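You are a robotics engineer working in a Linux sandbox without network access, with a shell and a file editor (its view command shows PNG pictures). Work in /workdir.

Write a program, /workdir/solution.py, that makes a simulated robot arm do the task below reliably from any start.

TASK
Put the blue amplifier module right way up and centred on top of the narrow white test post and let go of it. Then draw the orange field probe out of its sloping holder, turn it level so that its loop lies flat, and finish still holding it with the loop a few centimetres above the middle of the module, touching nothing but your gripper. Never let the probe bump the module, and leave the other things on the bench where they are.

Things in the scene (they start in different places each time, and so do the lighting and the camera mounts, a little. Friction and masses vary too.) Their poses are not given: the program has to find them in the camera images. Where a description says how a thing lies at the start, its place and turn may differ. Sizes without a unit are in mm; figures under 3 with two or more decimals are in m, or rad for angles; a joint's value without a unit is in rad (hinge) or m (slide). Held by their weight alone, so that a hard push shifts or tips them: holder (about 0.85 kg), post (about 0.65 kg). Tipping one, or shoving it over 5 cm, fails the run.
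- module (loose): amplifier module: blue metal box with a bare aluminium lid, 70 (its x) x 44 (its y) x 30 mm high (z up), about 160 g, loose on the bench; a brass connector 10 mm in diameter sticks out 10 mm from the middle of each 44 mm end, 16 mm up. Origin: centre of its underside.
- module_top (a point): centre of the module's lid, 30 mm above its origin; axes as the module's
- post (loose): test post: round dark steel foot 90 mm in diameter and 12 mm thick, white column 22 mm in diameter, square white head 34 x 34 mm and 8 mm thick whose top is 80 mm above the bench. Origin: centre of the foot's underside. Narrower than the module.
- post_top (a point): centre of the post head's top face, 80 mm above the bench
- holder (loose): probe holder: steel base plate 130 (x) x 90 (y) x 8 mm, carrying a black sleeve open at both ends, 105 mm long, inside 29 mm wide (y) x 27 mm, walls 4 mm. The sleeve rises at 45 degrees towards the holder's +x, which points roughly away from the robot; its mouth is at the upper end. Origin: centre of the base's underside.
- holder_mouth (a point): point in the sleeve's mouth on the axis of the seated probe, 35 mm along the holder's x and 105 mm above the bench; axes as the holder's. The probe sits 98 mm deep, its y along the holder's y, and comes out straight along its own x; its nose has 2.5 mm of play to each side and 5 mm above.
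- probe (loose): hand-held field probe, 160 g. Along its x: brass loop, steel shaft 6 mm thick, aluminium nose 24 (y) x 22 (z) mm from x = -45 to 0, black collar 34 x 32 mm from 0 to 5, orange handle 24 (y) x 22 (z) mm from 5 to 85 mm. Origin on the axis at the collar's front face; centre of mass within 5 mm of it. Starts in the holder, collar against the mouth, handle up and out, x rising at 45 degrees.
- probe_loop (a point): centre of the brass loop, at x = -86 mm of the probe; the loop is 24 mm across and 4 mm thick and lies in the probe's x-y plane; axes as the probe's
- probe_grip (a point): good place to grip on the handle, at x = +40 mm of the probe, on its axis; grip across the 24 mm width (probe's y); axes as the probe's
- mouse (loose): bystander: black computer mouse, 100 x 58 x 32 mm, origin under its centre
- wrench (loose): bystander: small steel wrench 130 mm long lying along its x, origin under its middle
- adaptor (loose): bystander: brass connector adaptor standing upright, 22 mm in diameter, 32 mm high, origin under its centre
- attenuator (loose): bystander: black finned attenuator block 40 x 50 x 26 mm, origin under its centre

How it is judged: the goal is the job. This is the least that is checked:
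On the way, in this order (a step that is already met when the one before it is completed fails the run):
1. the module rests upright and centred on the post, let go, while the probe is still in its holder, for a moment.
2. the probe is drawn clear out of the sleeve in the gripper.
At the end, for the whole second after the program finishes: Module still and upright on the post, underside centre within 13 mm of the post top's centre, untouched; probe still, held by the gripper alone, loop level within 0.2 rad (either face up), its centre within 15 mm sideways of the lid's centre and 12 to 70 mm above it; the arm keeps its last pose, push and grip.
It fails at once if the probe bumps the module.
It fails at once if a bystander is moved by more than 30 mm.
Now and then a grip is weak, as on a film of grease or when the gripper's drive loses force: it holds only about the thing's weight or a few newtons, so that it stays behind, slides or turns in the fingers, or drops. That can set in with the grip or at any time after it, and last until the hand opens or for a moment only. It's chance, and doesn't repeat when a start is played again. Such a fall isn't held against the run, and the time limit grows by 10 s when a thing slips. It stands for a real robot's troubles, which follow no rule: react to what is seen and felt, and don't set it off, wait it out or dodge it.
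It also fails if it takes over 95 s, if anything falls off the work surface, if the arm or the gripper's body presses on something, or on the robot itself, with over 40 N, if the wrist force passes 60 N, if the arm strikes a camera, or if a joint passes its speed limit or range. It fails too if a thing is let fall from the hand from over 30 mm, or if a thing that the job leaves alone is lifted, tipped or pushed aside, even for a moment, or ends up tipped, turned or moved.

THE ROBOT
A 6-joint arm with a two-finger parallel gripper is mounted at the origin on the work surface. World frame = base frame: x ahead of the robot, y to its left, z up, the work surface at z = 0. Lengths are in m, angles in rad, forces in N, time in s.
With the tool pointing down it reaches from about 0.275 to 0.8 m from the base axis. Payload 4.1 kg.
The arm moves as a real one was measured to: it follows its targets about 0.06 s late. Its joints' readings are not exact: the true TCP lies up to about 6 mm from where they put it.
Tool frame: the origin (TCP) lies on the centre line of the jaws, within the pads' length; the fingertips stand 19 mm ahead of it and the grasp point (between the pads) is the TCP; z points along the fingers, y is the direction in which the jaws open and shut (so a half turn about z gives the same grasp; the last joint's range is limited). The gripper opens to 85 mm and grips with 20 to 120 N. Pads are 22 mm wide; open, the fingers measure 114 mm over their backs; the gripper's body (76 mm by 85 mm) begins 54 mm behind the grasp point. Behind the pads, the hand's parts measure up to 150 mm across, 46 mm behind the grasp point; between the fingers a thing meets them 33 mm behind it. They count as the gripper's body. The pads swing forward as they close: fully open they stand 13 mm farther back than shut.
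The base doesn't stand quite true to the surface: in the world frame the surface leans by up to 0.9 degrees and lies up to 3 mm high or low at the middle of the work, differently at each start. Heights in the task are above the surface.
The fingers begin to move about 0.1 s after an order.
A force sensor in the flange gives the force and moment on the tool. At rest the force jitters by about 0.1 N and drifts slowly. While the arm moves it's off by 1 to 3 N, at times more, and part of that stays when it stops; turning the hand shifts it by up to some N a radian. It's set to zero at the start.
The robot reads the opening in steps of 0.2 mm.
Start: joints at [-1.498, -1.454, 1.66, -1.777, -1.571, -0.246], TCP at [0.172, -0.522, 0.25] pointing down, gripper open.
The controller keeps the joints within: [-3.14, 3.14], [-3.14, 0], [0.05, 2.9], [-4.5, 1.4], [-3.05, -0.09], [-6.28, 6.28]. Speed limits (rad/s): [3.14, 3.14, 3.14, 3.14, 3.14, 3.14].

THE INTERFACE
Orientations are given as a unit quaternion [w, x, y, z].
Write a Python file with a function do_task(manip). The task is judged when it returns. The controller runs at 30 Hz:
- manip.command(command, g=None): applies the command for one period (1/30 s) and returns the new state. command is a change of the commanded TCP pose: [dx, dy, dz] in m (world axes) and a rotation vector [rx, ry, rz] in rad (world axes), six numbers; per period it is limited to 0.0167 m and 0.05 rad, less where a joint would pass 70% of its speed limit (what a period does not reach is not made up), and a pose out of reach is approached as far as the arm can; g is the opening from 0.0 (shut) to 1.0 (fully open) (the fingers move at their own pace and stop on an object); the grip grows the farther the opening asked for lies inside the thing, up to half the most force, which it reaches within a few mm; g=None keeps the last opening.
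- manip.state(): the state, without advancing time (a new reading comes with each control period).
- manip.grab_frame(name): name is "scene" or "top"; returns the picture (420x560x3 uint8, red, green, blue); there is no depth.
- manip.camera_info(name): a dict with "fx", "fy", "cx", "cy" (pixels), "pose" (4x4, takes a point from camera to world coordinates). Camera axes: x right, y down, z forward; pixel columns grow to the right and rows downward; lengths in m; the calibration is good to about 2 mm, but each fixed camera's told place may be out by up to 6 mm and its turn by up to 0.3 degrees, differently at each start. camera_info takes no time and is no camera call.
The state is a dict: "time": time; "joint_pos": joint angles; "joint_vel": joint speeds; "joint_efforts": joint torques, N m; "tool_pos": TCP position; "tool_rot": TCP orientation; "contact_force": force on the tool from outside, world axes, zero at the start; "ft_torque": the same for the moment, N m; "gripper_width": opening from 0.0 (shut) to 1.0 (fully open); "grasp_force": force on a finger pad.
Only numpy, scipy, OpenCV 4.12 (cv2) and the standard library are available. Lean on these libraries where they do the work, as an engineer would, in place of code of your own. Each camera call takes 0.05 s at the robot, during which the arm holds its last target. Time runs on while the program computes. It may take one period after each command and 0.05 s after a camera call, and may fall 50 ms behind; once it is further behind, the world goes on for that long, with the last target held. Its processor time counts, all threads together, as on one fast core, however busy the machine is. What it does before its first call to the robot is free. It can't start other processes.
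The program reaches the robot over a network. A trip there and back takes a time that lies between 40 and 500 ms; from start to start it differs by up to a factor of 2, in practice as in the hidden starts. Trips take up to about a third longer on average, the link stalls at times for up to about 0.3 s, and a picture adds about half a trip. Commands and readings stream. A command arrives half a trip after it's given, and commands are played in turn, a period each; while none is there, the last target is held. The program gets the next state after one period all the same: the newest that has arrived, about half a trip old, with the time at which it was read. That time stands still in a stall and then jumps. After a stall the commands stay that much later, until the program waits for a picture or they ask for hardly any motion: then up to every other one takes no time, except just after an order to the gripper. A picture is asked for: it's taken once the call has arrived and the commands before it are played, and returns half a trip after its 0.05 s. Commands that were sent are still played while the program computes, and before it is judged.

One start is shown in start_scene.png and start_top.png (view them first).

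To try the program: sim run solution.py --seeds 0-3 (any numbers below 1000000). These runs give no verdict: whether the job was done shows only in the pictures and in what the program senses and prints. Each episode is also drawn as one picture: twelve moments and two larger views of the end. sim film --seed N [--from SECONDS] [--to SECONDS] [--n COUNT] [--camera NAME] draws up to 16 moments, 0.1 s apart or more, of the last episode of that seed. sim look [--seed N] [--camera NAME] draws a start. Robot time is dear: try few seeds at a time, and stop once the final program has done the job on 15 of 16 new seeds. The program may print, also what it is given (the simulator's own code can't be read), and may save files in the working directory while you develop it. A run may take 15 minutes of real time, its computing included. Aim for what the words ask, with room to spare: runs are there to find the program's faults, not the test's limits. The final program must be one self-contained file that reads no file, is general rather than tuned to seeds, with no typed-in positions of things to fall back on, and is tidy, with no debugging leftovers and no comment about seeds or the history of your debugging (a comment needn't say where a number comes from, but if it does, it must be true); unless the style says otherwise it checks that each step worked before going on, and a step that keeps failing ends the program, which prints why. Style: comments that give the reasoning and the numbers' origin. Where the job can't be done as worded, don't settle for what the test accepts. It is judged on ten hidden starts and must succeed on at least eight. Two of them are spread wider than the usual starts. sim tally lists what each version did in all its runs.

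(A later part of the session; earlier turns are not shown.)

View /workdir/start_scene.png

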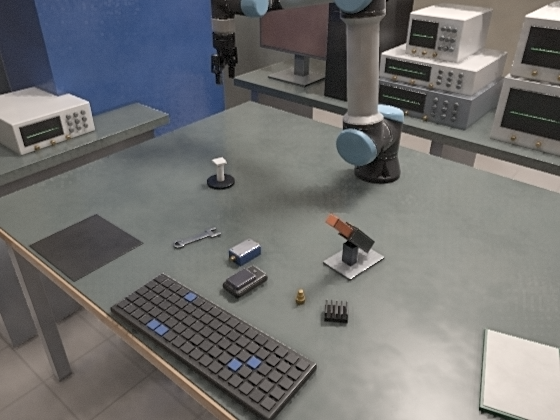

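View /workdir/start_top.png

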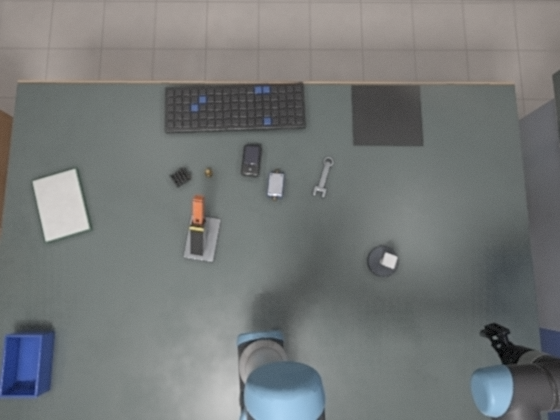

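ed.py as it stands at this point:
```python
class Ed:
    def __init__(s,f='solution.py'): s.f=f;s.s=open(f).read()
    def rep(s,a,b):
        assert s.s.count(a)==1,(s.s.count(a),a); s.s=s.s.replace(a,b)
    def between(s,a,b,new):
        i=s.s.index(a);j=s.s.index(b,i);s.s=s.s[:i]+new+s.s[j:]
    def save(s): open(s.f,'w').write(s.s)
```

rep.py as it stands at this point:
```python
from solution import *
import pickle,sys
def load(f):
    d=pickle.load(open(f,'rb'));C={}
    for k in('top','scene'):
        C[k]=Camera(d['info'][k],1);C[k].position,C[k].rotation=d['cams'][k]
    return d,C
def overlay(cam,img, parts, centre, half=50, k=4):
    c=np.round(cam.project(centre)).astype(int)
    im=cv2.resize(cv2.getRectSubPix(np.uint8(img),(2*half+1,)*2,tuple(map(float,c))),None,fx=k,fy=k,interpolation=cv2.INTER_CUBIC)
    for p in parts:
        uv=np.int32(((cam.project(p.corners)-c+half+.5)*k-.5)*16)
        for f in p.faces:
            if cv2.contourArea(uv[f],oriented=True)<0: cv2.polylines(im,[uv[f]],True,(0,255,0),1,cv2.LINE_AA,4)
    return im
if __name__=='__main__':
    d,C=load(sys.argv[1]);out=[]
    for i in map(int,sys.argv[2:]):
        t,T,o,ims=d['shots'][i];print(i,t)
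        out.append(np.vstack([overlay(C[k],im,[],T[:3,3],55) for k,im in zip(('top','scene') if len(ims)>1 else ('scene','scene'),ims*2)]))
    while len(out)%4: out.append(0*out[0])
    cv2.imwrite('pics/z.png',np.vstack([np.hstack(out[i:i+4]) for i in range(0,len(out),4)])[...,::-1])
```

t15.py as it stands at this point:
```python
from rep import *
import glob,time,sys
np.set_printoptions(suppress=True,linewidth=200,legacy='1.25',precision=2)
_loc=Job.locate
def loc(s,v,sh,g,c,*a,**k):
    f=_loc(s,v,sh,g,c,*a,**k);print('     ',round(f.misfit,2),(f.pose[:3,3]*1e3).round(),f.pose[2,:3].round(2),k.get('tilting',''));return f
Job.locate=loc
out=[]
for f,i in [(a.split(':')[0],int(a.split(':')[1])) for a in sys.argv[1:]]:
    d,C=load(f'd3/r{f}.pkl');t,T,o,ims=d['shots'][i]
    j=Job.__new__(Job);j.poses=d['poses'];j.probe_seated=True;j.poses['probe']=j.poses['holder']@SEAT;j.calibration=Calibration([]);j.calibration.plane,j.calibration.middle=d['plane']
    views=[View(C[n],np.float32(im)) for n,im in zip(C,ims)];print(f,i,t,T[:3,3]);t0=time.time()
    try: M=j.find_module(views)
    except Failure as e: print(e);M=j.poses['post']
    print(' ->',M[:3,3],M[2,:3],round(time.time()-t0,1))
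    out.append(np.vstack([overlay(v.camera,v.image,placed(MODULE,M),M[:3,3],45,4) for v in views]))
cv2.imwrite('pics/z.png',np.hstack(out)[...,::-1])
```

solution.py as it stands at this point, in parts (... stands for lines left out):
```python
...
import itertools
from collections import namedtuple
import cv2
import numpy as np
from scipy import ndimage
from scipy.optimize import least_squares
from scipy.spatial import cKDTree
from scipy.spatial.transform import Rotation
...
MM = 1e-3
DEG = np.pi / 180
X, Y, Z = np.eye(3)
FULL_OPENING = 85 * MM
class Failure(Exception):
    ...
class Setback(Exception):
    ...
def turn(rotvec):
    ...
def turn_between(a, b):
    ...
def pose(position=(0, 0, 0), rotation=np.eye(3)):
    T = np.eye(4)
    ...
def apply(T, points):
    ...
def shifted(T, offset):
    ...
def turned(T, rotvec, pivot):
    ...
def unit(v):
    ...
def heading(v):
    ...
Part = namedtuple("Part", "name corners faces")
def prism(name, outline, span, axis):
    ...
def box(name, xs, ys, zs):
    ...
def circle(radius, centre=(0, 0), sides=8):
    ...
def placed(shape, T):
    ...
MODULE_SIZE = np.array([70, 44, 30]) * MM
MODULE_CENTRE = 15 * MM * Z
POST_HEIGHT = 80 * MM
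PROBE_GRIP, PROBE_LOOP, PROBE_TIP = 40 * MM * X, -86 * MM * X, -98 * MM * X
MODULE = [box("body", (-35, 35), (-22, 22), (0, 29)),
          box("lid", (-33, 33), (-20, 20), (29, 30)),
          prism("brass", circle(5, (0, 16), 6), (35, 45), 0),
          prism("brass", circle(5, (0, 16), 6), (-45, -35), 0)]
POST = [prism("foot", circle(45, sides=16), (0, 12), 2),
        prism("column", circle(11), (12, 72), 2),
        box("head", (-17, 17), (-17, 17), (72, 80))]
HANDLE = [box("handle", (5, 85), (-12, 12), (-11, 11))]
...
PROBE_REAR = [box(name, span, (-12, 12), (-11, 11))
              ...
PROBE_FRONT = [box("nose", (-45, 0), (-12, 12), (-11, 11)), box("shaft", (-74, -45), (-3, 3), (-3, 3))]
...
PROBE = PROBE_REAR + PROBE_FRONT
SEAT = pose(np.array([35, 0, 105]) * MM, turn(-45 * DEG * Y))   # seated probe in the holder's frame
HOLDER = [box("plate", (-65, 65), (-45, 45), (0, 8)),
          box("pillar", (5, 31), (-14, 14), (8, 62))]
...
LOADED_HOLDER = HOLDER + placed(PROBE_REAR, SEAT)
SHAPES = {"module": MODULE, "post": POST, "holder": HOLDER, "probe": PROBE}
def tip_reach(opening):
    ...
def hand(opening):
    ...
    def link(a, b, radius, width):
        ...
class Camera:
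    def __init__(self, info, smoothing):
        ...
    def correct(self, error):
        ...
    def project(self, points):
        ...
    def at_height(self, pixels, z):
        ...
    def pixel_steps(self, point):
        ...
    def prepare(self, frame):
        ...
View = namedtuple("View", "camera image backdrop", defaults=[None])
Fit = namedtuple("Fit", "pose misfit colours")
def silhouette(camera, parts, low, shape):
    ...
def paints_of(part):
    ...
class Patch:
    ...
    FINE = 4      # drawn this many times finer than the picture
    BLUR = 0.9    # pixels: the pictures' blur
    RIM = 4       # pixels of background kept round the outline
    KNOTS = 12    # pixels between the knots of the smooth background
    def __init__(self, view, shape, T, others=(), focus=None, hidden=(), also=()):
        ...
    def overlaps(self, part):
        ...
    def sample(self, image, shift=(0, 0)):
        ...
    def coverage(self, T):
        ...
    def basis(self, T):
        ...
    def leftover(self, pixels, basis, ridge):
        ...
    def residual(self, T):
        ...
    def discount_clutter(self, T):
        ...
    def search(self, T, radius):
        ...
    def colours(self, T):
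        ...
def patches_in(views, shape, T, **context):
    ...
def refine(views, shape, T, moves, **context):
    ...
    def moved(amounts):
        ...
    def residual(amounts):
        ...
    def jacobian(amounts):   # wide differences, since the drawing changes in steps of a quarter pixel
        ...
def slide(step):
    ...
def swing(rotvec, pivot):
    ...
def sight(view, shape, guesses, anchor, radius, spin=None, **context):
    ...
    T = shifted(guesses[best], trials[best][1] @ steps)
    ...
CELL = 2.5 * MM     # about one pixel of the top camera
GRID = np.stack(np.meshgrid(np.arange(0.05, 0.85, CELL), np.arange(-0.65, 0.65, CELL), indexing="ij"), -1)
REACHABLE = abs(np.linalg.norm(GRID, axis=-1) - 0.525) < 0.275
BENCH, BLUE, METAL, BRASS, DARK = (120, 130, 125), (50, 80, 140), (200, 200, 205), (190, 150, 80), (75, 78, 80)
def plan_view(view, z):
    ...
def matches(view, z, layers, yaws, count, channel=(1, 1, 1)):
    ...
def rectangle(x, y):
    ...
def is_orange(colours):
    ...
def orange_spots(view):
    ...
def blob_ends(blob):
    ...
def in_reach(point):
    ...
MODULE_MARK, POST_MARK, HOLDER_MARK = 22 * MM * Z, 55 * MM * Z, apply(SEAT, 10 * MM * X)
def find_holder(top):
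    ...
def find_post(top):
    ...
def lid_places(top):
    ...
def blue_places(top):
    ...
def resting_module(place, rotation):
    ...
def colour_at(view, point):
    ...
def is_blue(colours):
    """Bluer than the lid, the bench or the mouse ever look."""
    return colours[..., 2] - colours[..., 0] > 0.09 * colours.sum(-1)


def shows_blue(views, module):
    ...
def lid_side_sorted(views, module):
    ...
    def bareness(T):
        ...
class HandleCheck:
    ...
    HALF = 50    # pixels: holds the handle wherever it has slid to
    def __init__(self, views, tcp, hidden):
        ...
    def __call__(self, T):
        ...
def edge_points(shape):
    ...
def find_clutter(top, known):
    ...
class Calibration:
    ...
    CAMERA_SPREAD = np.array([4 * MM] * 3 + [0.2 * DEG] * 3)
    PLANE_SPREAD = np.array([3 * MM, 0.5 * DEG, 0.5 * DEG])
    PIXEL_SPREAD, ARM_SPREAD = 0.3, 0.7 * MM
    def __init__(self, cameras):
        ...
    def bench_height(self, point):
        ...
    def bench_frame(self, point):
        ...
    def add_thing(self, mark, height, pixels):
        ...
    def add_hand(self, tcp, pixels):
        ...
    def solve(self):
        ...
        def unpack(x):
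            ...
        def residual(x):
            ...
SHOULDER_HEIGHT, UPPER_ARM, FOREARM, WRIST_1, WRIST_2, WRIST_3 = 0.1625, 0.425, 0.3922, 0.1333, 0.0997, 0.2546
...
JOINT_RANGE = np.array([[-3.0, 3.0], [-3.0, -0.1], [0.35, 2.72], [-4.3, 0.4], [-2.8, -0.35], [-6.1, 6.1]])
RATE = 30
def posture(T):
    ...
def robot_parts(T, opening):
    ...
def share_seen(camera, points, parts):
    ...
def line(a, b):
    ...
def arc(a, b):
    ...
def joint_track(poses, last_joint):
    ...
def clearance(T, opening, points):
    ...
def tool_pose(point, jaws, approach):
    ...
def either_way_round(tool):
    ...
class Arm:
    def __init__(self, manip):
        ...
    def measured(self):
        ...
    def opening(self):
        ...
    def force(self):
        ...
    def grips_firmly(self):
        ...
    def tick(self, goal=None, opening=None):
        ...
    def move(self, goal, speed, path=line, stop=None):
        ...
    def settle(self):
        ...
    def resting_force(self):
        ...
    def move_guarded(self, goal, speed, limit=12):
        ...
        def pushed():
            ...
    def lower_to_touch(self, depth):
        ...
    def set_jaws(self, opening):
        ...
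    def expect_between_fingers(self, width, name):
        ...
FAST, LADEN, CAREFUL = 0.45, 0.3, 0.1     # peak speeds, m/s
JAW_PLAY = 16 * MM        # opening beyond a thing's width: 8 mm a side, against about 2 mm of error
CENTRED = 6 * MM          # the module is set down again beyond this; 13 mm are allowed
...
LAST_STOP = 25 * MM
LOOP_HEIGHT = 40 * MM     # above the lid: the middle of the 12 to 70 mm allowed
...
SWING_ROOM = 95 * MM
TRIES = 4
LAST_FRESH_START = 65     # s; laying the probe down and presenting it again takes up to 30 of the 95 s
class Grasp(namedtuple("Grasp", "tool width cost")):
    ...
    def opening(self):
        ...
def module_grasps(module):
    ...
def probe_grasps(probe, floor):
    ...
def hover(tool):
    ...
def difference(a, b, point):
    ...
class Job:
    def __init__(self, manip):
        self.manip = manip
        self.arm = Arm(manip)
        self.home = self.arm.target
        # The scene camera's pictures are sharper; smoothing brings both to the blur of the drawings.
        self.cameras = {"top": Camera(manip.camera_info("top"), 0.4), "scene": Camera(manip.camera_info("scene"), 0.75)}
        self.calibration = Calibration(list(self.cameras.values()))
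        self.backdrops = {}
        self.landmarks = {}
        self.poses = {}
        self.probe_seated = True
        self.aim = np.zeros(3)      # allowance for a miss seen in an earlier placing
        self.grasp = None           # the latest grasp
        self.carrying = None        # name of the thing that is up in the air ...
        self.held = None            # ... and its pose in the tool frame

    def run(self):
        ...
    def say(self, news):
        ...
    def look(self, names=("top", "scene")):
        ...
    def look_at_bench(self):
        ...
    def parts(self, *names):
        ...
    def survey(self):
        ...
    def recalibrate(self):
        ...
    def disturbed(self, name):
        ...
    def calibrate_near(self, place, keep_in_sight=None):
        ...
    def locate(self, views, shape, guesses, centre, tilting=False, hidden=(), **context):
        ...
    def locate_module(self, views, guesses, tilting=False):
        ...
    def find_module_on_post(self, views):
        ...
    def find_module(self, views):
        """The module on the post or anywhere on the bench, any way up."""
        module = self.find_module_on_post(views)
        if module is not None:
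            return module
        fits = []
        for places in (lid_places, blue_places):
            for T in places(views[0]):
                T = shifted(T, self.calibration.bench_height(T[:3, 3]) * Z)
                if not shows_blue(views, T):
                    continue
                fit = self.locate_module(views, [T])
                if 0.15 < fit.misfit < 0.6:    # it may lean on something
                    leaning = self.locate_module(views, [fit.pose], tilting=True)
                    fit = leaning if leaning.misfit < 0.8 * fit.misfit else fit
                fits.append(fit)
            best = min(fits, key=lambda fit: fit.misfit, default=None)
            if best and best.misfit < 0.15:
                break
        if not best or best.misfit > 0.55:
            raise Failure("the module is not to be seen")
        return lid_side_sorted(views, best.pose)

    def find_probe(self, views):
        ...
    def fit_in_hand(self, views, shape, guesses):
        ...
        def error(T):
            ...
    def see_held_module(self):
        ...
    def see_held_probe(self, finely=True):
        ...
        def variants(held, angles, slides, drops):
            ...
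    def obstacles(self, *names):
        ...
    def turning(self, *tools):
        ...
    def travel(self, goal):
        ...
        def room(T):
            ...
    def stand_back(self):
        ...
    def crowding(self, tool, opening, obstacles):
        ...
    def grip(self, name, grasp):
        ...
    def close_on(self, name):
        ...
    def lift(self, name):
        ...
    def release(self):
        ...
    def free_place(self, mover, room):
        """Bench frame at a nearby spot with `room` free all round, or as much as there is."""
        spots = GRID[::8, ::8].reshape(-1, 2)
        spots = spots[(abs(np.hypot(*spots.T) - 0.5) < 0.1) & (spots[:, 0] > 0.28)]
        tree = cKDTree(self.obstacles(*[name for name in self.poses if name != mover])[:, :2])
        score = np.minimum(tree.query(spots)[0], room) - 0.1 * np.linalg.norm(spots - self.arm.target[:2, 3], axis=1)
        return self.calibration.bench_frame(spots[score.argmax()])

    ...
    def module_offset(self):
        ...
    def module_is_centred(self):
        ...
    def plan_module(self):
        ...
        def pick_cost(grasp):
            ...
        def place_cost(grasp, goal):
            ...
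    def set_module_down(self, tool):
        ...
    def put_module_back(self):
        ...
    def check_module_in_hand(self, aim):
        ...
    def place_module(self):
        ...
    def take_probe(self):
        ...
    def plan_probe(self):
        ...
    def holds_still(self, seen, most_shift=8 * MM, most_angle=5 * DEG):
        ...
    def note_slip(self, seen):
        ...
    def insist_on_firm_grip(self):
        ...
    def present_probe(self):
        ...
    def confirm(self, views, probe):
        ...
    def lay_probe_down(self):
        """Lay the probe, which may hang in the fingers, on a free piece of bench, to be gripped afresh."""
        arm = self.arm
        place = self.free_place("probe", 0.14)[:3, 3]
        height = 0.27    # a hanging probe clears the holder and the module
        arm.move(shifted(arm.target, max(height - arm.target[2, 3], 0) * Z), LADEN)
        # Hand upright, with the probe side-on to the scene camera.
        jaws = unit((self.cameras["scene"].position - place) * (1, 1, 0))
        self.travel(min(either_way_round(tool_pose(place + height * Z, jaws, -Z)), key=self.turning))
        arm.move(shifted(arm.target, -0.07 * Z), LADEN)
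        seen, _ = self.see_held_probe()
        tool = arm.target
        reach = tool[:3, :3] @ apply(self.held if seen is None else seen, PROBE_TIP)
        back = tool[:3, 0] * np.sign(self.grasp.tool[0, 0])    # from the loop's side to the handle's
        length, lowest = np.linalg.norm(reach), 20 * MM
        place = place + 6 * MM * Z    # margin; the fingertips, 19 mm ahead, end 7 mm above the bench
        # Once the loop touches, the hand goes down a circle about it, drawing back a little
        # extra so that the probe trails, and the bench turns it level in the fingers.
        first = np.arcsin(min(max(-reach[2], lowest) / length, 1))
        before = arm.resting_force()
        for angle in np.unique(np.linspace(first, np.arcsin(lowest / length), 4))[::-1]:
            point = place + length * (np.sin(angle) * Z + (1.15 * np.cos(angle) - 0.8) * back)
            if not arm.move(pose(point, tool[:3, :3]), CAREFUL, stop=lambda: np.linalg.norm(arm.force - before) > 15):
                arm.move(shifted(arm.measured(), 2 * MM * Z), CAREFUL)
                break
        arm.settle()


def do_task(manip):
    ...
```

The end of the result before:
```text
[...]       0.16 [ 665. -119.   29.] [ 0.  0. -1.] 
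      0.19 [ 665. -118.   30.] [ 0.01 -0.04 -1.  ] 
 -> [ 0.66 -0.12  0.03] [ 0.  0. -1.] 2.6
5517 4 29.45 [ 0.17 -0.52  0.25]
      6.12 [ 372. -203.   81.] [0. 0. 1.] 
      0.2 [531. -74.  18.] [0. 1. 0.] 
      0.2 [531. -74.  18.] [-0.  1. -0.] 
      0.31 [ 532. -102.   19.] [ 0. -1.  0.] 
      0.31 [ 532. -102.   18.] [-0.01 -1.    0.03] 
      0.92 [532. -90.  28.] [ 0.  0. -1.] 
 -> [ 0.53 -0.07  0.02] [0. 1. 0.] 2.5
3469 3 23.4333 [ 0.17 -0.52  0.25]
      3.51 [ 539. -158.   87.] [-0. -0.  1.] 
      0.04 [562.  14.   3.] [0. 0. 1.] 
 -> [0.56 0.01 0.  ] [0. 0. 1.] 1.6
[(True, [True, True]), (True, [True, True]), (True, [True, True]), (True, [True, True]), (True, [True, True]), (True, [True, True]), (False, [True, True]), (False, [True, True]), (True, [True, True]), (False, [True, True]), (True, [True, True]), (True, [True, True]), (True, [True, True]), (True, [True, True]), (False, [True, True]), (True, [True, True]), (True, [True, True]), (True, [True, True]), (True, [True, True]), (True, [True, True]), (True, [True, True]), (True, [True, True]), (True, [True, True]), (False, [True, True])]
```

```bash
cd /workdir; python3 - <<'E'
from ed import Ed
e=Ed()
e.rep('''                if not shows_blue(views, T):
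                    continue
                fit = self.locate_module(views, [T])
''','''                fit = self.locate_module(views, [T])
                if fit.misfit > 0.25 and not shows_blue(views, fit.pose):    # a loose fit needs the colour too
                    continue
''')
e.rep('''    """Bluer than the lid, the bench or the mouse ever look."""
    return colours[..., 2] - colours[..., 0] > 0.09 *''','''    return colours[..., 2] - colours[..., 0] > 0.07 *''')
e.save()
E
cat > tail5.py <<'E'

_cm=Job.check_module_in_hand
_D=[0]
def _c(self,aim):
    if not _D[0]:
        _D[0]=1;self.arm.tick(opening=.055)
        for i in range(8): self.arm.tick()
        self.arm.tick(opening=0);print('  INJECT')
    _cm(self,aim)
Job.check_module_in_hand=_c
E
cat solution.py tail.py tail4.py > fe.py; cat solution.py tail.py tail5.py > ff.py
F='survey|plan_probe|calibrate_near|printed|drawn'
sim run fe.py --seeds 27 | grep -vE "$F"; sim run ff.py --seeds 28 | grep -vE "$F"
```

```text
seed 27: stopped at 95.01 s: out of time (95.01 s, 5.93 s of it while the program computed)
  peaks (forces smoothed over 0.04 s; joint_speed as a share of its limit): {'wrist_N': 12.24, 'joint_speed': 0.56}
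    9567
      [12.6] grip cpu0.4 ('module', 67.8, 67.7)
      touch None at 2.7
      [23.8] find_module_on_post cpu0.6 None
      [23.8] find_module cpu4.1 ([533.1, -273.2, 37.0, 154.2], -0.92, array([  98.2, -114.3,  -43.4]))
      [23.8] plan_module cpu0.1 (0, 0)
      [30.9] grip cpu0.3 ('module', 67.8, 65.3)
      touch None at 5.0
      [51.1] find_module_on_post cpu0.6 None
      [51.1] find_module cpu3.0 ([284.9, -504.2, 23.5, 62.7], -1.0, array([-150. , -345.3,  -56.9]))
      [51.1] plan_module cpu0.1 (0, 0)
      [58.3] grip cpu0.3 ('module', 68.1, 69.0)
      touch None at 4.3
      [69.6] find_module_on_post cpu0.5 None
      [69.6] find_module cpu3.4 ([307.6, -508.8, 17.8, 90.0], -0.0, array([-127.3, -350. ,  -62.6]))
      [69.6] plan_module cpu0.2 (0, 10.9)
      [77.2] grip cpu0.3 ('module', 67.7, 66.4)
      touch None at 3.4
      [89.0] find_module_on_post cpu0.4 [3.5 0.1 0.5]
      [92.3] grip cpu0.2 ('probe', 22.9, 61.7)
1 run
seed 28: ran (53.8 s, 4.23 s of it while the program computed)
  peaks (forces smoothed over 0.04 s; joint_speed as a share of its limit): {'wrist_N': 9.35, 'joint_speed': 0.53}
    10443
      [5.0] plan_module cpu0.5 (0.0, 0)
      [10.8] grip cpu0.2 ('module', 42.7, 62.9)
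      INJECT
    15 s: the module is not between the fingers
      [18.6] find_module_on_post cpu0.4 [  6.3 -10.    0.5]
      [18.6] find_module cpu0.4 ([467.1, -265.8, 82.6, 140.6], 1.0, array([  6.3, -10. ,   0.5]))
      [18.6] plan_module cpu0.5 (0.0, 0)
      [23.1] grip cpu0.1 ('module', 42.7, 61.6)
      [25.4] see_held_module cpu0.4 (array([-0.5, -1. ,  0.5]), -1.4, 61.0)
      touch None at 0.8
      [33.3] find_module_on_post cpu0.4 [0.8 0.8 0.5]
      [37.7] grip cpu0.2 ('probe', 23.0, 61.6)
      [42.1] see_held_probe cpu0.3 ((array([-0.,  0., -0.]), 0.0, 61.2), [0.12, 0.12])
      [47.4] see_held_probe cpu1.2 ((array([0. , 0.8, 1.9]), -1.1, 61.1), [0.0, 0.01])
      [50.4] see_held_probe cpu0.6 ((array([-1.3, -0.3,  0.3]), 0.6, 61.1), [0.0, 0.0])
    51 s: done: module 1.1 mm off the post's centre; loop 1.2 mm off the lid's centre, 39 mm above it, 0.01 rad off level
      holder moved [-0.8  0.8 -1.1] 0.4
1 run
```

```bash
cd /workdir; python3 - <<'E'
from ed import Ed
e=Ed()
e.rep('''                if 0.15 < fit.misfit < 0.6:    # it may lean on something
''','''                nearest = np.linalg.norm(props - apply(fit.pose, MODULE_CENTRE), axis=1).min()
                if 0.15 < fit.misfit < 0.6 and nearest < 45 * MM:    # it may lean on something
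''')
e.rep('''            return module
        fits = []
''','''            return module
        fits, props = [], self.obstacles("post", "holder")
''')
e.rep("        self.poses = {}\n","        self.poses = {}\n        self.clutter = np.zeros((0, 3))\n")
e.save()
E
sed -i "s/j.probe_seated=True;/j.probe_seated=True;j.clutter=np.zeros((0,3));/" t15.py; OMP_NUM_THREADS=1 python3 t15.py 9567:3 7474:4 9567:5 9567:7 2>&1 | grep -v Trace | head -50; python3 -c "
from rep import *
d,C=load('d3/r9567.pkl');print([(round(s[0]),len(s[3])) for s in d['shots']])"
```

```text
9567 3 51.1083 [ 0.17 -0.52  0.25]
      8.3 [ 428. -163.   82.] [ 0.01 -0.    1.  ] 
      0.88 [ 445. -156.   -2.] [0. 0. 1.] 
      1.0 [553. 237.   5.] [0. 0. 1.] 
      0.59 [491. 226.   4.] [0. 0. 1.] 
      0.73 [ 706. -203.   -1.] [0. 0. 1.] 
      0.69 [ 272. -495.    8.] [0. 1. 0.] 
      0.68 [ 298. -509.    8.] [ 0. -1.  0.] 
      0.24 [ 285. -504.   23.] [ 0.  0. -1.] 
      0.86 [ 727. -218.   23.] [0. 1. 0.] 
      0.79 [ 743. -198.   21.] [ 0. -1.  0.] 
      0.89 [ 736. -214.   31.] [ 0.  0. -1.] 
 -> [ 0.28 -0.5   0.02] [ 0.  0. -1.] 3.1
7474 4 27.5417 [ 0.17 -0.52  0.25]
      8.08 [ 428. -163.   81.] [ 0.01 -0.    1.  ] 
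      0.98 [ 441. -156.   -4.] [0. 0. 1.] 
      0.65 [555. 238.   5.] [0. 0. 1.] 
      0.63 [491. 226.   4.] [0. 0. 1.] 
      0.77 [ 706. -203.    1.] [0. 0. 1.] 
      0.37 [ 456. -358.   21.] [0. 1. 0.] 
      0.36 [ 484. -339.   22.] [ 0. -1.  0.] 
      0.46 [ 474. -349.   29.] [ 0.  0. -1.] 
      0.88 [ 750. -217.   25.] [0. 1. 0.] 
      0.83 [ 757. -187.   28.] [ 0. -1.  0.] 
      0.92 [ 742. -214.   31.] [ 0.  0. -1.] 
 -> [ 0.48 -0.34  0.02] [ 0. -1.  0.] 2.5
9567 5 88.9333 [0.58 0.33 0.24]
      0.09 [ 438. -159.   81.] [ 0.01 -0.    1.  ] 
 -> [ 0.44 -0.16  0.08] [ 0.01 -0.    1.  ] 0.4
  File "/workdir/t15.py", line 10, in <module>
    d,C=load(f'd3/r{f}.pkl');t,T,o,ims=d['shots'][i]
                                       ~~~~~~~~~~^^^
IndexError: list index out of range
[(1, 2), (5, 2), (24, 2), (51, 2), (70, 2), (89, 2)]
```

```bash
cd /workdir; python3 - <<'E'
from ed import Ed
e=Ed()
e.rep('''        spots = spots[(abs(np.hypot(*spots.T) - 0.5) < 0.1) & (spots[:, 0] > 0.28)]
''','''        # Only ahead of the robot, where the things stand and so the calibration holds.
        spots = spots[(abs(np.hypot(*spots.T) - 0.48) < 0.14) & (abs(heading(spots.T)) < 45 * DEG)]
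''')
e.rep('self.free_place("probe", 0.14)','self.free_place("probe", 0.13)')
e.save()
E
cat > t18.py <<'E'
exec(open('t7.py').read().split('out=[]')[0])
for f in sorted(glob.glob('data/c*')):
    j=Job(M(pickle.load(open(f,'rb'))));j.survey();j.poses['module']=j.poses['post']@pose(.08*Z);j.arm.target=pose((.6,-.2,.25))
    p=j.free_place('probe',.13)[:3,3];print(p[:2].round(2),cKDTree(j.obstacles('module','post','holder')[:,:2]).query(p[:2])[0].round(3),end='; ')
E
OMP_NUM_THREADS=1 python3 t18.py; python3 -m pyflakes solution.py 2>/dev/null; awk 'length>125{print FILENAME": "FNR": "length}' solution.py; sed -n '/def find_probe/,/def grip/p' solution.py
```

```text
solution.py: 1100: 127
    def find_probe(self, views):
        """Update the holder and the probe, which is back in its sleeve or lies somewhere else."""
        top = views[0]
        handle_end = apply(self.poses["holder"] @ SEAT, 62 * MM * X)
        self.probe_seated = all(is_orange(colour_at(view, handle_end)) for view in views)
        shape = LOADED_HOLDER if self.probe_seated else HOLDER
        self.poses["holder"] = self.locate(views, shape, [self.poses["holder"]], HOLDER_MARK).pose
        if self.probe_seated:
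            self.poses["probe"] = self.poses["holder"] @ SEAT
            return
        fits = []
        for blob in orange_spots(top)[:3]:
            level = self.calibration.bench_height(top.camera.at_height(blob.mean(0), 0)) + 15 * MM
            ends = top.camera.at_height(blob_ends(blob), level)
            if not in_reach(ends.mean(0)):
                continue
            for sign, roll in itertools.product((1, -1), (0, np.pi / 2)):
                rotation = turn(heading(sign * (ends[1] - ends[0])) * Z) @ turn(roll * X)
                guess = pose(ends.mean(0) - 45 * MM * rotation[:, 0], rotation)
                fits.append(self.locate(views, PROBE, [guess], 20 * MM * X, tilting=True, others=self.parts("holder", "post")))
        best = min(fits, key=lambda fit: fit.misfit, default=None)
        if not best or best.misfit > 0.45:
            raise Failure("the probe is not to be seen")
        self.poses["probe"] = best.pose

    def fit_in_hand(self, views, shape, guesses):
        """Pose of the gripped thing: as believed, unless one of the guesses leads to a clearly better fit.

        The pads fix all but a slide in their plane and a turn about the jaw axis.
        """
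        tool = self.arm.target
        believed = tool @ self.held
        context = {"hidden": robot_parts(tool, self.arm.opening),
                   "others": self.parts("post", *["module"] * (shape is PROBE))}
        moves = [slide(2.5 * MM * tool[:3, 0]), slide(2.5 * MM * tool[:3, 2]), slide(0.5 * MM * tool[:3, 1]),
                 swing(0.03 * tool[:3, 1], tool[:3, 3])]
        points = edge_points(placed(shape, guesses[len(guesses) // 2]))[::8]
        views = [view for view in views if share_seen(view.camera, points, context["hidden"]) > 0.25]
        patches = patches_in(views, shape, believed, also=guesses[::5], **context)

        def error(T):
            return sum(np.sum(patch.residual(T) ** 2) for patch in patches)

        best = refine(views, shape, believed, moves, **context).pose
        guess = min(guesses, key=error)
        if error(guess) < 1.3 * error(best):
            other = refine(views, shape, guess, moves, **context).pose
            if error(other) < 0.9 * error(best):
                best = other
        return best

    def see_held_module(self):
        """The module's pose in the tool frame, from the scene camera: from above the hand hides it."""
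        views, tool = self.look(["scene"]), self.arm.target
        self.arm.expect_between_fingers(self.grasp.width, "module")
        guesses = [tool @ pose((x * MM, 0, z * MM), turn(angle * DEG * Y)) @ self.held
                   for x in (0, -7, 7) for z in (0, 6, 12, 18) for angle in range(-48, 49, 12)]
        return np.linalg.inv(tool) @ self.fit_in_hand(views, MODULE, guesses)

    def see_held_probe(self, finely=True):
        """The probe's pose in the tool frame (None if the pictures fit no pose), and the pictures.

        The orange handle gives it roughly; the shaft and loop, on their long lever, give it finely.
        """
        views, tool = self.look(), self.arm.target
        self.arm.expect_between_fingers(self.grasp.width, "probe")

        def variants(held, angles, slides, drops):
            along, across = held[:3, 0], np.cross(held[:3, 0], Y)
            turns = [tool @ pose(rotation=turn(angle * DEG * Y)) for angle in angles]
            moved = [shifted(held, (a * along + b * across) * MM) for a in slides for b in drops]
            return [spun @ slid for spun in turns for slid in moved]

        disagreement = HandleCheck(views, tool[:3, 3], robot_parts(tool, self.arm.opening))
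        T = tool @ self.held
        if disagreement(T) > 0.06:
            other = min(variants(np.linalg.inv(self.grasp.tool), range(-98, 99, 7), range(-42, 8, 7), range(-18, 19, 6)),
                        key=disagreement)
            if disagreement(other) < 0.5 * disagreement(T):
                T = other
        if finely:
            T = self.fit_in_hand(views, PROBE, variants(np.linalg.inv(tool) @ T, range(-15, 16, 3), (-5, 0, 5), (0,)))
        return (np.linalg.inv(tool) @ T if disagreement(T) < 0.4 else None), views

    # ---- moving

    def obstacles(self, *names):
        return np.vstack([edge_points(self.parts(*names)), self.clutter])

    def turning(self, *tools):
        """Cost of turning the hand through these poses, and of winding the last joint towards its limit."""
        poses = [self.arm.target, *tools]
        track = joint_track([arc(a, b)(u) for a, b in zip(poses, tools) for u in (0.5, 1)], self.arm.last_joint)
        if track is None:    # the direct way is barred, but travel() may find a higher one
            return 10
        swung = pose(rotation=turn((heading(poses[-1][:3, 3]) - heading(poses[-2][:3, 3])) * Z)) @ poses[-2]
        return 1.5 * np.linalg.norm(turn_between(swung, poses[-1])) + 4 * max(abs(track[-1, 5]) - 2.5, 0)

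    def travel(self, goal):
        """Go to `goal` by the lowest route that keeps the hand and its load clear of everything."""
        obstacles = self.obstacles(*[name for name in self.poses if name != self.carrying])
        tree = cKDTree(obstacles)
        load = apply(self.held, edge_points(SHAPES[self.carrying])[::3]) if self.carrying else np.zeros((0, 3))

        def room(T):
            return min(clearance(T, FULL_OPENING, obstacles), tree.query(apply(T, load))[0].min(initial=1))

        start = self.arm.target
        wanted = min(25 * MM, room(start) - 3 * MM, room(goal) - 3 * MM)
        routes = []
        for height in (0, 0.2, 0.26, 0.32):
            stops = [start] + [shifted(T, (height - T[2, 3]) * Z) for T in (start, goal) if T[2, 3] < height] + [goal]
            poses = [arc(a, b)(u) for a, b in zip(stops, stops[1:]) for u in np.linspace(0, 1, 13)]
            if joint_track(poses, self.arm.last_joint) is not None:
                routes.append((min(map(room, poses)), stops))
                if routes[-1][0] >= wanted:
                    break
        if not routes:
            raise Setback("there is no route within the arm's range")
        for waypoint in max(routes, key=lambda route: route[0])[1][1:]:
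            if not self.carrying:
                self.arm.move(waypoint, FAST, arc)
            elif not self.arm.move(waypoint, LADEN, arc, stop=lambda: self.arm.opening < 10 * MM):
                raise Setback(f"the {self.carrying} has dropped")

    def stand_back(self):
        """Put down what is held, move out of the cameras' way and find everything anew."""
        arm = self.arm
        if self.carrying and arm.opening > 10 * MM:
            try:
                (self.lay_probe_down if self.carrying == "probe" else self.put_module_back)()
            except Setback:
                if arm.opening > 10 * MM:    # else it has dropped on the way
                    raise
        self.release()
        if arm.target[2, 3] < 0.2:
            arm.move(hover(arm.target), LADEN)
        # The start pose is off to one side of the work; so is its mirror image, if that is nearer.
        swing_over = -2 * heading(self.home[:3, 3]) * (arm.target[1, 3] * self.home[1, 3] < 0)
        self.travel(min(either_way_round(pose(rotation=turn(swing_over * Z)) @ self.home), key=self.turning))
        views = self.look_at_bench()
        if not self.landmarks["holder"]:
            self.find_probe(views)
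        self.poses["module"] = self.find_module(views)
        self.clutter = find_clutter(views[0], self.parts(*self.poses))

    def crowding(self, tool, opening, obstacles):
        """Cost of a run in to `tool`: 1 for each mm by which the hand comes within 12 mm of something."""
        run = line(tool, hover(tool))
        if posture(tool) is None or posture(run(1)) is None:
            return np.inf
        obstacles = obstacles[np.linalg.norm(obstacles - tool[:3, 3], axis=1) < 0.3]
        return max(12 - min(clearance(run(u), opening, obstacles) for u in (0, 0.3, 0.6, 1)) / MM, 0)

    def grip(self, name, grasp):
Traceback (most recent call last):
  File "/workdir/t18.py", line 4, in <module>
    p=j.free_place('probe',.13)[:3,3];print(p[:2].round(2),cKDTree(j.obstacles('module','post','holder')[:,:2]).query(p[:2])[0].round(3),end='; ')
                                                           ^^^^^^^^^^^^^^^^^^^^^^^^^^^^^^^^^^^^^^^^^^^^^^^^^^^^^^^^^^^^^^^^^^^^^^^^^^
AttributeError: 'float' object has no attribute 'round'
```

```bash
cd /workdir; python3 - <<'E'
from ed import Ed
e=Ed()
e.rep('''                fits.append(self.locate(views, PROBE, [guess], 20 * MM * X, tilting=True, others=self.parts("holder", "post")))''','''                fits.append(self.locate(views, PROBE, [guess], 20 * MM * X, tilting=True, others=others))''')
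e.rep('''            return
        fits = []
        for blob''','''            return
        fits, others = [], self.parts("holder", "post")
        for blob''')
e.save()
E
sed -i 's/print(p\[:2\].round(2),cKD\(.*\)\[0\].round(3)/print(p[:2].round(2),round(cKD\1[0],3)/' t18.py; OMP_NUM_THREADS=1 python3 t18.py; echo; sim run solution.py --seeds 100-107
```

```text
[ 0.49 -0.35] 0.13; [ 0.43 -0.29] 0.135; [ 0.53 -0.15] 0.135; [ 0.45 -0.07] 0.129; [ 0.57 -0.13] 0.133; [ 0.57 -0.15] 0.131; [ 0.49 -0.13] 0.135; [ 0.59 -0.07] 0.131; [ 0.53 -0.11] 0.136; [ 0.51 -0.35] 0.133; [ 0.53 -0.13] 0.13; [ 0.53 -0.17] 0.133; [ 0.51 -0.35] 0.135; [ 0.51 -0.09] 0.133; [ 0.49 -0.31] 0.14; [ 0.51 -0.29] 0.137; [ 0.51 -0.31] 0.133; [ 0.55 -0.11] 0.131; [ 0.55 -0.09] 0.13; [ 0.59 -0.15] 0.131; [ 0.51 -0.17] 0.14; [ 0.49 -0.07] 0.128; [ 0.49 -0.29] 0.133; [ 0.49 -0.35] 0.137; 
seed 100: ran (41.09 s, 3.54 s of it while the program computed)
  peaks (forces smoothed over 0.04 s; joint_speed as a share of its limit): {'wrist_N': 10.1, 'joint_speed': 0.52}
  printed:
    40 s: done: module 1.0 mm off the post's centre; loop 0.8 mm off the lid's centre, 40 mm above it, 0.01 rad off level
seed 101: ran (40.16 s, 3.73 s of it while the program computed)
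  peaks (forces smoothed over 0.04 s; joint_speed as a share of its limit): {'wrist_N': 8.79, 'joint_speed': 0.49}
  printed:
    39 s: done: module 1.9 mm off the post's centre; loop 1.1 mm off the lid's centre, 39 mm above it, 0.02 rad off level
seed 102: ran (41.12 s, 3.92 s of it while the program computed)
  peaks (forces smoothed over 0.04 s; joint_speed as a share of its limit): {'wrist_N': 11.63, 'joint_speed': 0.55}
  printed:
    40 s: done: module 0.3 mm off the post's centre; loop 1.2 mm off the lid's centre, 40 mm above it, 0.00 rad off level
seed 103: ran (45.53 s, 3.77 s of it while the program computed)
  peaks (forces smoothed over 0.04 s; joint_speed as a share of its limit): {'wrist_N': 12.11, 'joint_speed': 0.42}
  printed:
    44 s: done: module 1.4 mm off the post's centre; loop 0.9 mm off the lid's centre, 40 mm above it, 0.01 rad off level
seed 104: ran (36.83 s, 3.36 s of it while the program computed)
  peaks (forces smoothed over 0.04 s; joint_speed as a share of its limit): {'wrist_N': 12.24, 'joint_speed': 0.52}
  printed:
    35 s: done: module 1.6 mm off the post's centre; loop 0.5 mm off the lid's centre, 40 mm above it, 0.01 rad off level
seed 105: ran (42.58 s, 3.77 s of it while the program computed)
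  peaks (forces smoothed over 0.04 s; joint_speed as a share of its limit): {'wrist_N': 11.58, 'joint_speed': 0.46}
  printed:
    41 s: done: module 1.1 mm off the post's centre; loop 0.3 mm off the lid's centre, 40 mm above it, 0.01 rad off level
seed 106: ran (43.53 s, 5.06 s of it while the program computed)
  peaks (forces smoothed over 0.04 s; joint_speed as a share of its limit): {'wrist_N': 43.34, 'joint_speed': 0.54}
  printed:
    17 s: the module sits 10 mm and 31 degrees off in the fingers
    19 s: the module sits 7 mm and 24 degrees off in the fingers
    42 s: done: module 2.4 mm off the post's centre; loop 1.1 mm off the lid's centre, 40 mm above it, 0.01 rad off level
seed 107: ran (40.73 s, 4.94 s of it while the program computed)
  peaks (forces smoothed over 0.04 s; joint_speed as a share of its limit): {'wrist_N': 14.01, 'joint_speed': 0.54}
  printed:
    39 s: done: module 0.5 mm off the post's centre; loop 1.5 mm off the lid's centre, 41 mm above it, 0.01 rad off level
seed 100 drawn, picture: /workdir/pics/film_65_100.png
seed 101 drawn, picture: /workdir/pics/film_65_101.png
seed 102 drawn, picture: /workdir/pics/film_65_102.png
seed 103 drawn, picture: /workdir/pics/film_65_103.png
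seed 104 drawn, picture: /workdir/pics/film_65_104.png
seed 105 drawn, picture: /workdir/pics/film_65_105.png
seed 106 drawn, picture: /workdir/pics/film_65_106.png
seed 107 drawn, picture: /workdir/pics/film_65_107.png
8 run
```

```bash
cd /workdir; sim film --seed 106 --from 14 --to 23 --n 16; cat solution.py tail.py > dev.py; sim run dev.py --seeds 106 | cut -c1-170
```

```text
picture: /workdir/pics/part_1_106.png
seed 106: ran (42.98 s, 3.55 s of it while the program computed)
  peaks (forces smoothed over 0.04 s; joint_speed as a share of its limit): {'wrist_N': 45.64, 'joint_speed': 0.54}
  printed:
    20628
      [0.7] survey cpu3.3 {'holder': [387.8, 231.7, 2.5, -10.1], 'post': [509.0, -211.8, -1.5, 42.3], 'probe': [422.4, 224.7, 107.3, -10.6], 'module': [567.6, -21.3, 0.0,
      [5.6] calibrate_near cpu1.2 ([488.3, -116.5, 160.0, -13.4], 'res', 0.9, {'holder': [387.6, 235.6, 2.8, -10.1], 'post': [508.5, -207.2, -0.9, 42.3], 'module': [567.1
      [5.6] plan_module cpu0.8 (0.0, 0)
      [11.7] grip cpu0.3 ('module', 42.7, 62.5)
      [16.1] see_held_module cpu1.1 (array([  7.9,  -0.3, -13. ]), 32.9, 62.0)
    16 s: the module sits 11 mm and 33 degrees off in the fingers
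      [17.6] see_held_module cpu1.2 (array([-1.7,  0.4,  8.1]), -22.5, 67.7)
    18 s: the module sits 7 mm and 23 degrees off in the fingers
      [18.9] see_held_module cpu1.1 (array([-0.6, -1.3,  1.9]), 2.2, 62.4)
      touch None at 3.9
      [25.6] calibrate_near cpu1.4 ([400.0, 363.4, 160.0, 42.3], 'res', 1.4, {'holder': [385.6, 235.9, 2.7, -10.1], 'post': [508.0, -207.1, -1.1, 42.3], 'module': [508.5,
      [25.6] find_module_on_post cpu0.6 [-2.7  1.  -0.1]
      [29.9] grip cpu0.3 ('probe', 23.0, 62.0)
      [33.7] see_held_probe cpu0.1 ((array([ 0.,  0., -0.]), -0.0, 61.4), [0.01, 0.01])
      [33.7] plan_probe cpu0.4 [571.3, -262.5, 148.9, -40.0]
      [37.6] see_held_probe cpu1.3 ((array([-1.9, -0.3,  1.6]), 0.9, 61.3), [0.01, 0.0])
      [39.8] see_held_probe cpu1.5 ((array([-0.7,  1.1, -0. ]), 1.0, 61.3), [0.0, 0.0])
    40 s: done: module 2.9 mm off the post's centre; loop 1.4 mm off the lid's centre, 38 mm above it, 0.02 rad off level
      holder moved [-0.6 -1.  -1.4] 0.3
seed 106 drawn, picture: /workdir/pics/film_66_106.png
1 run
```

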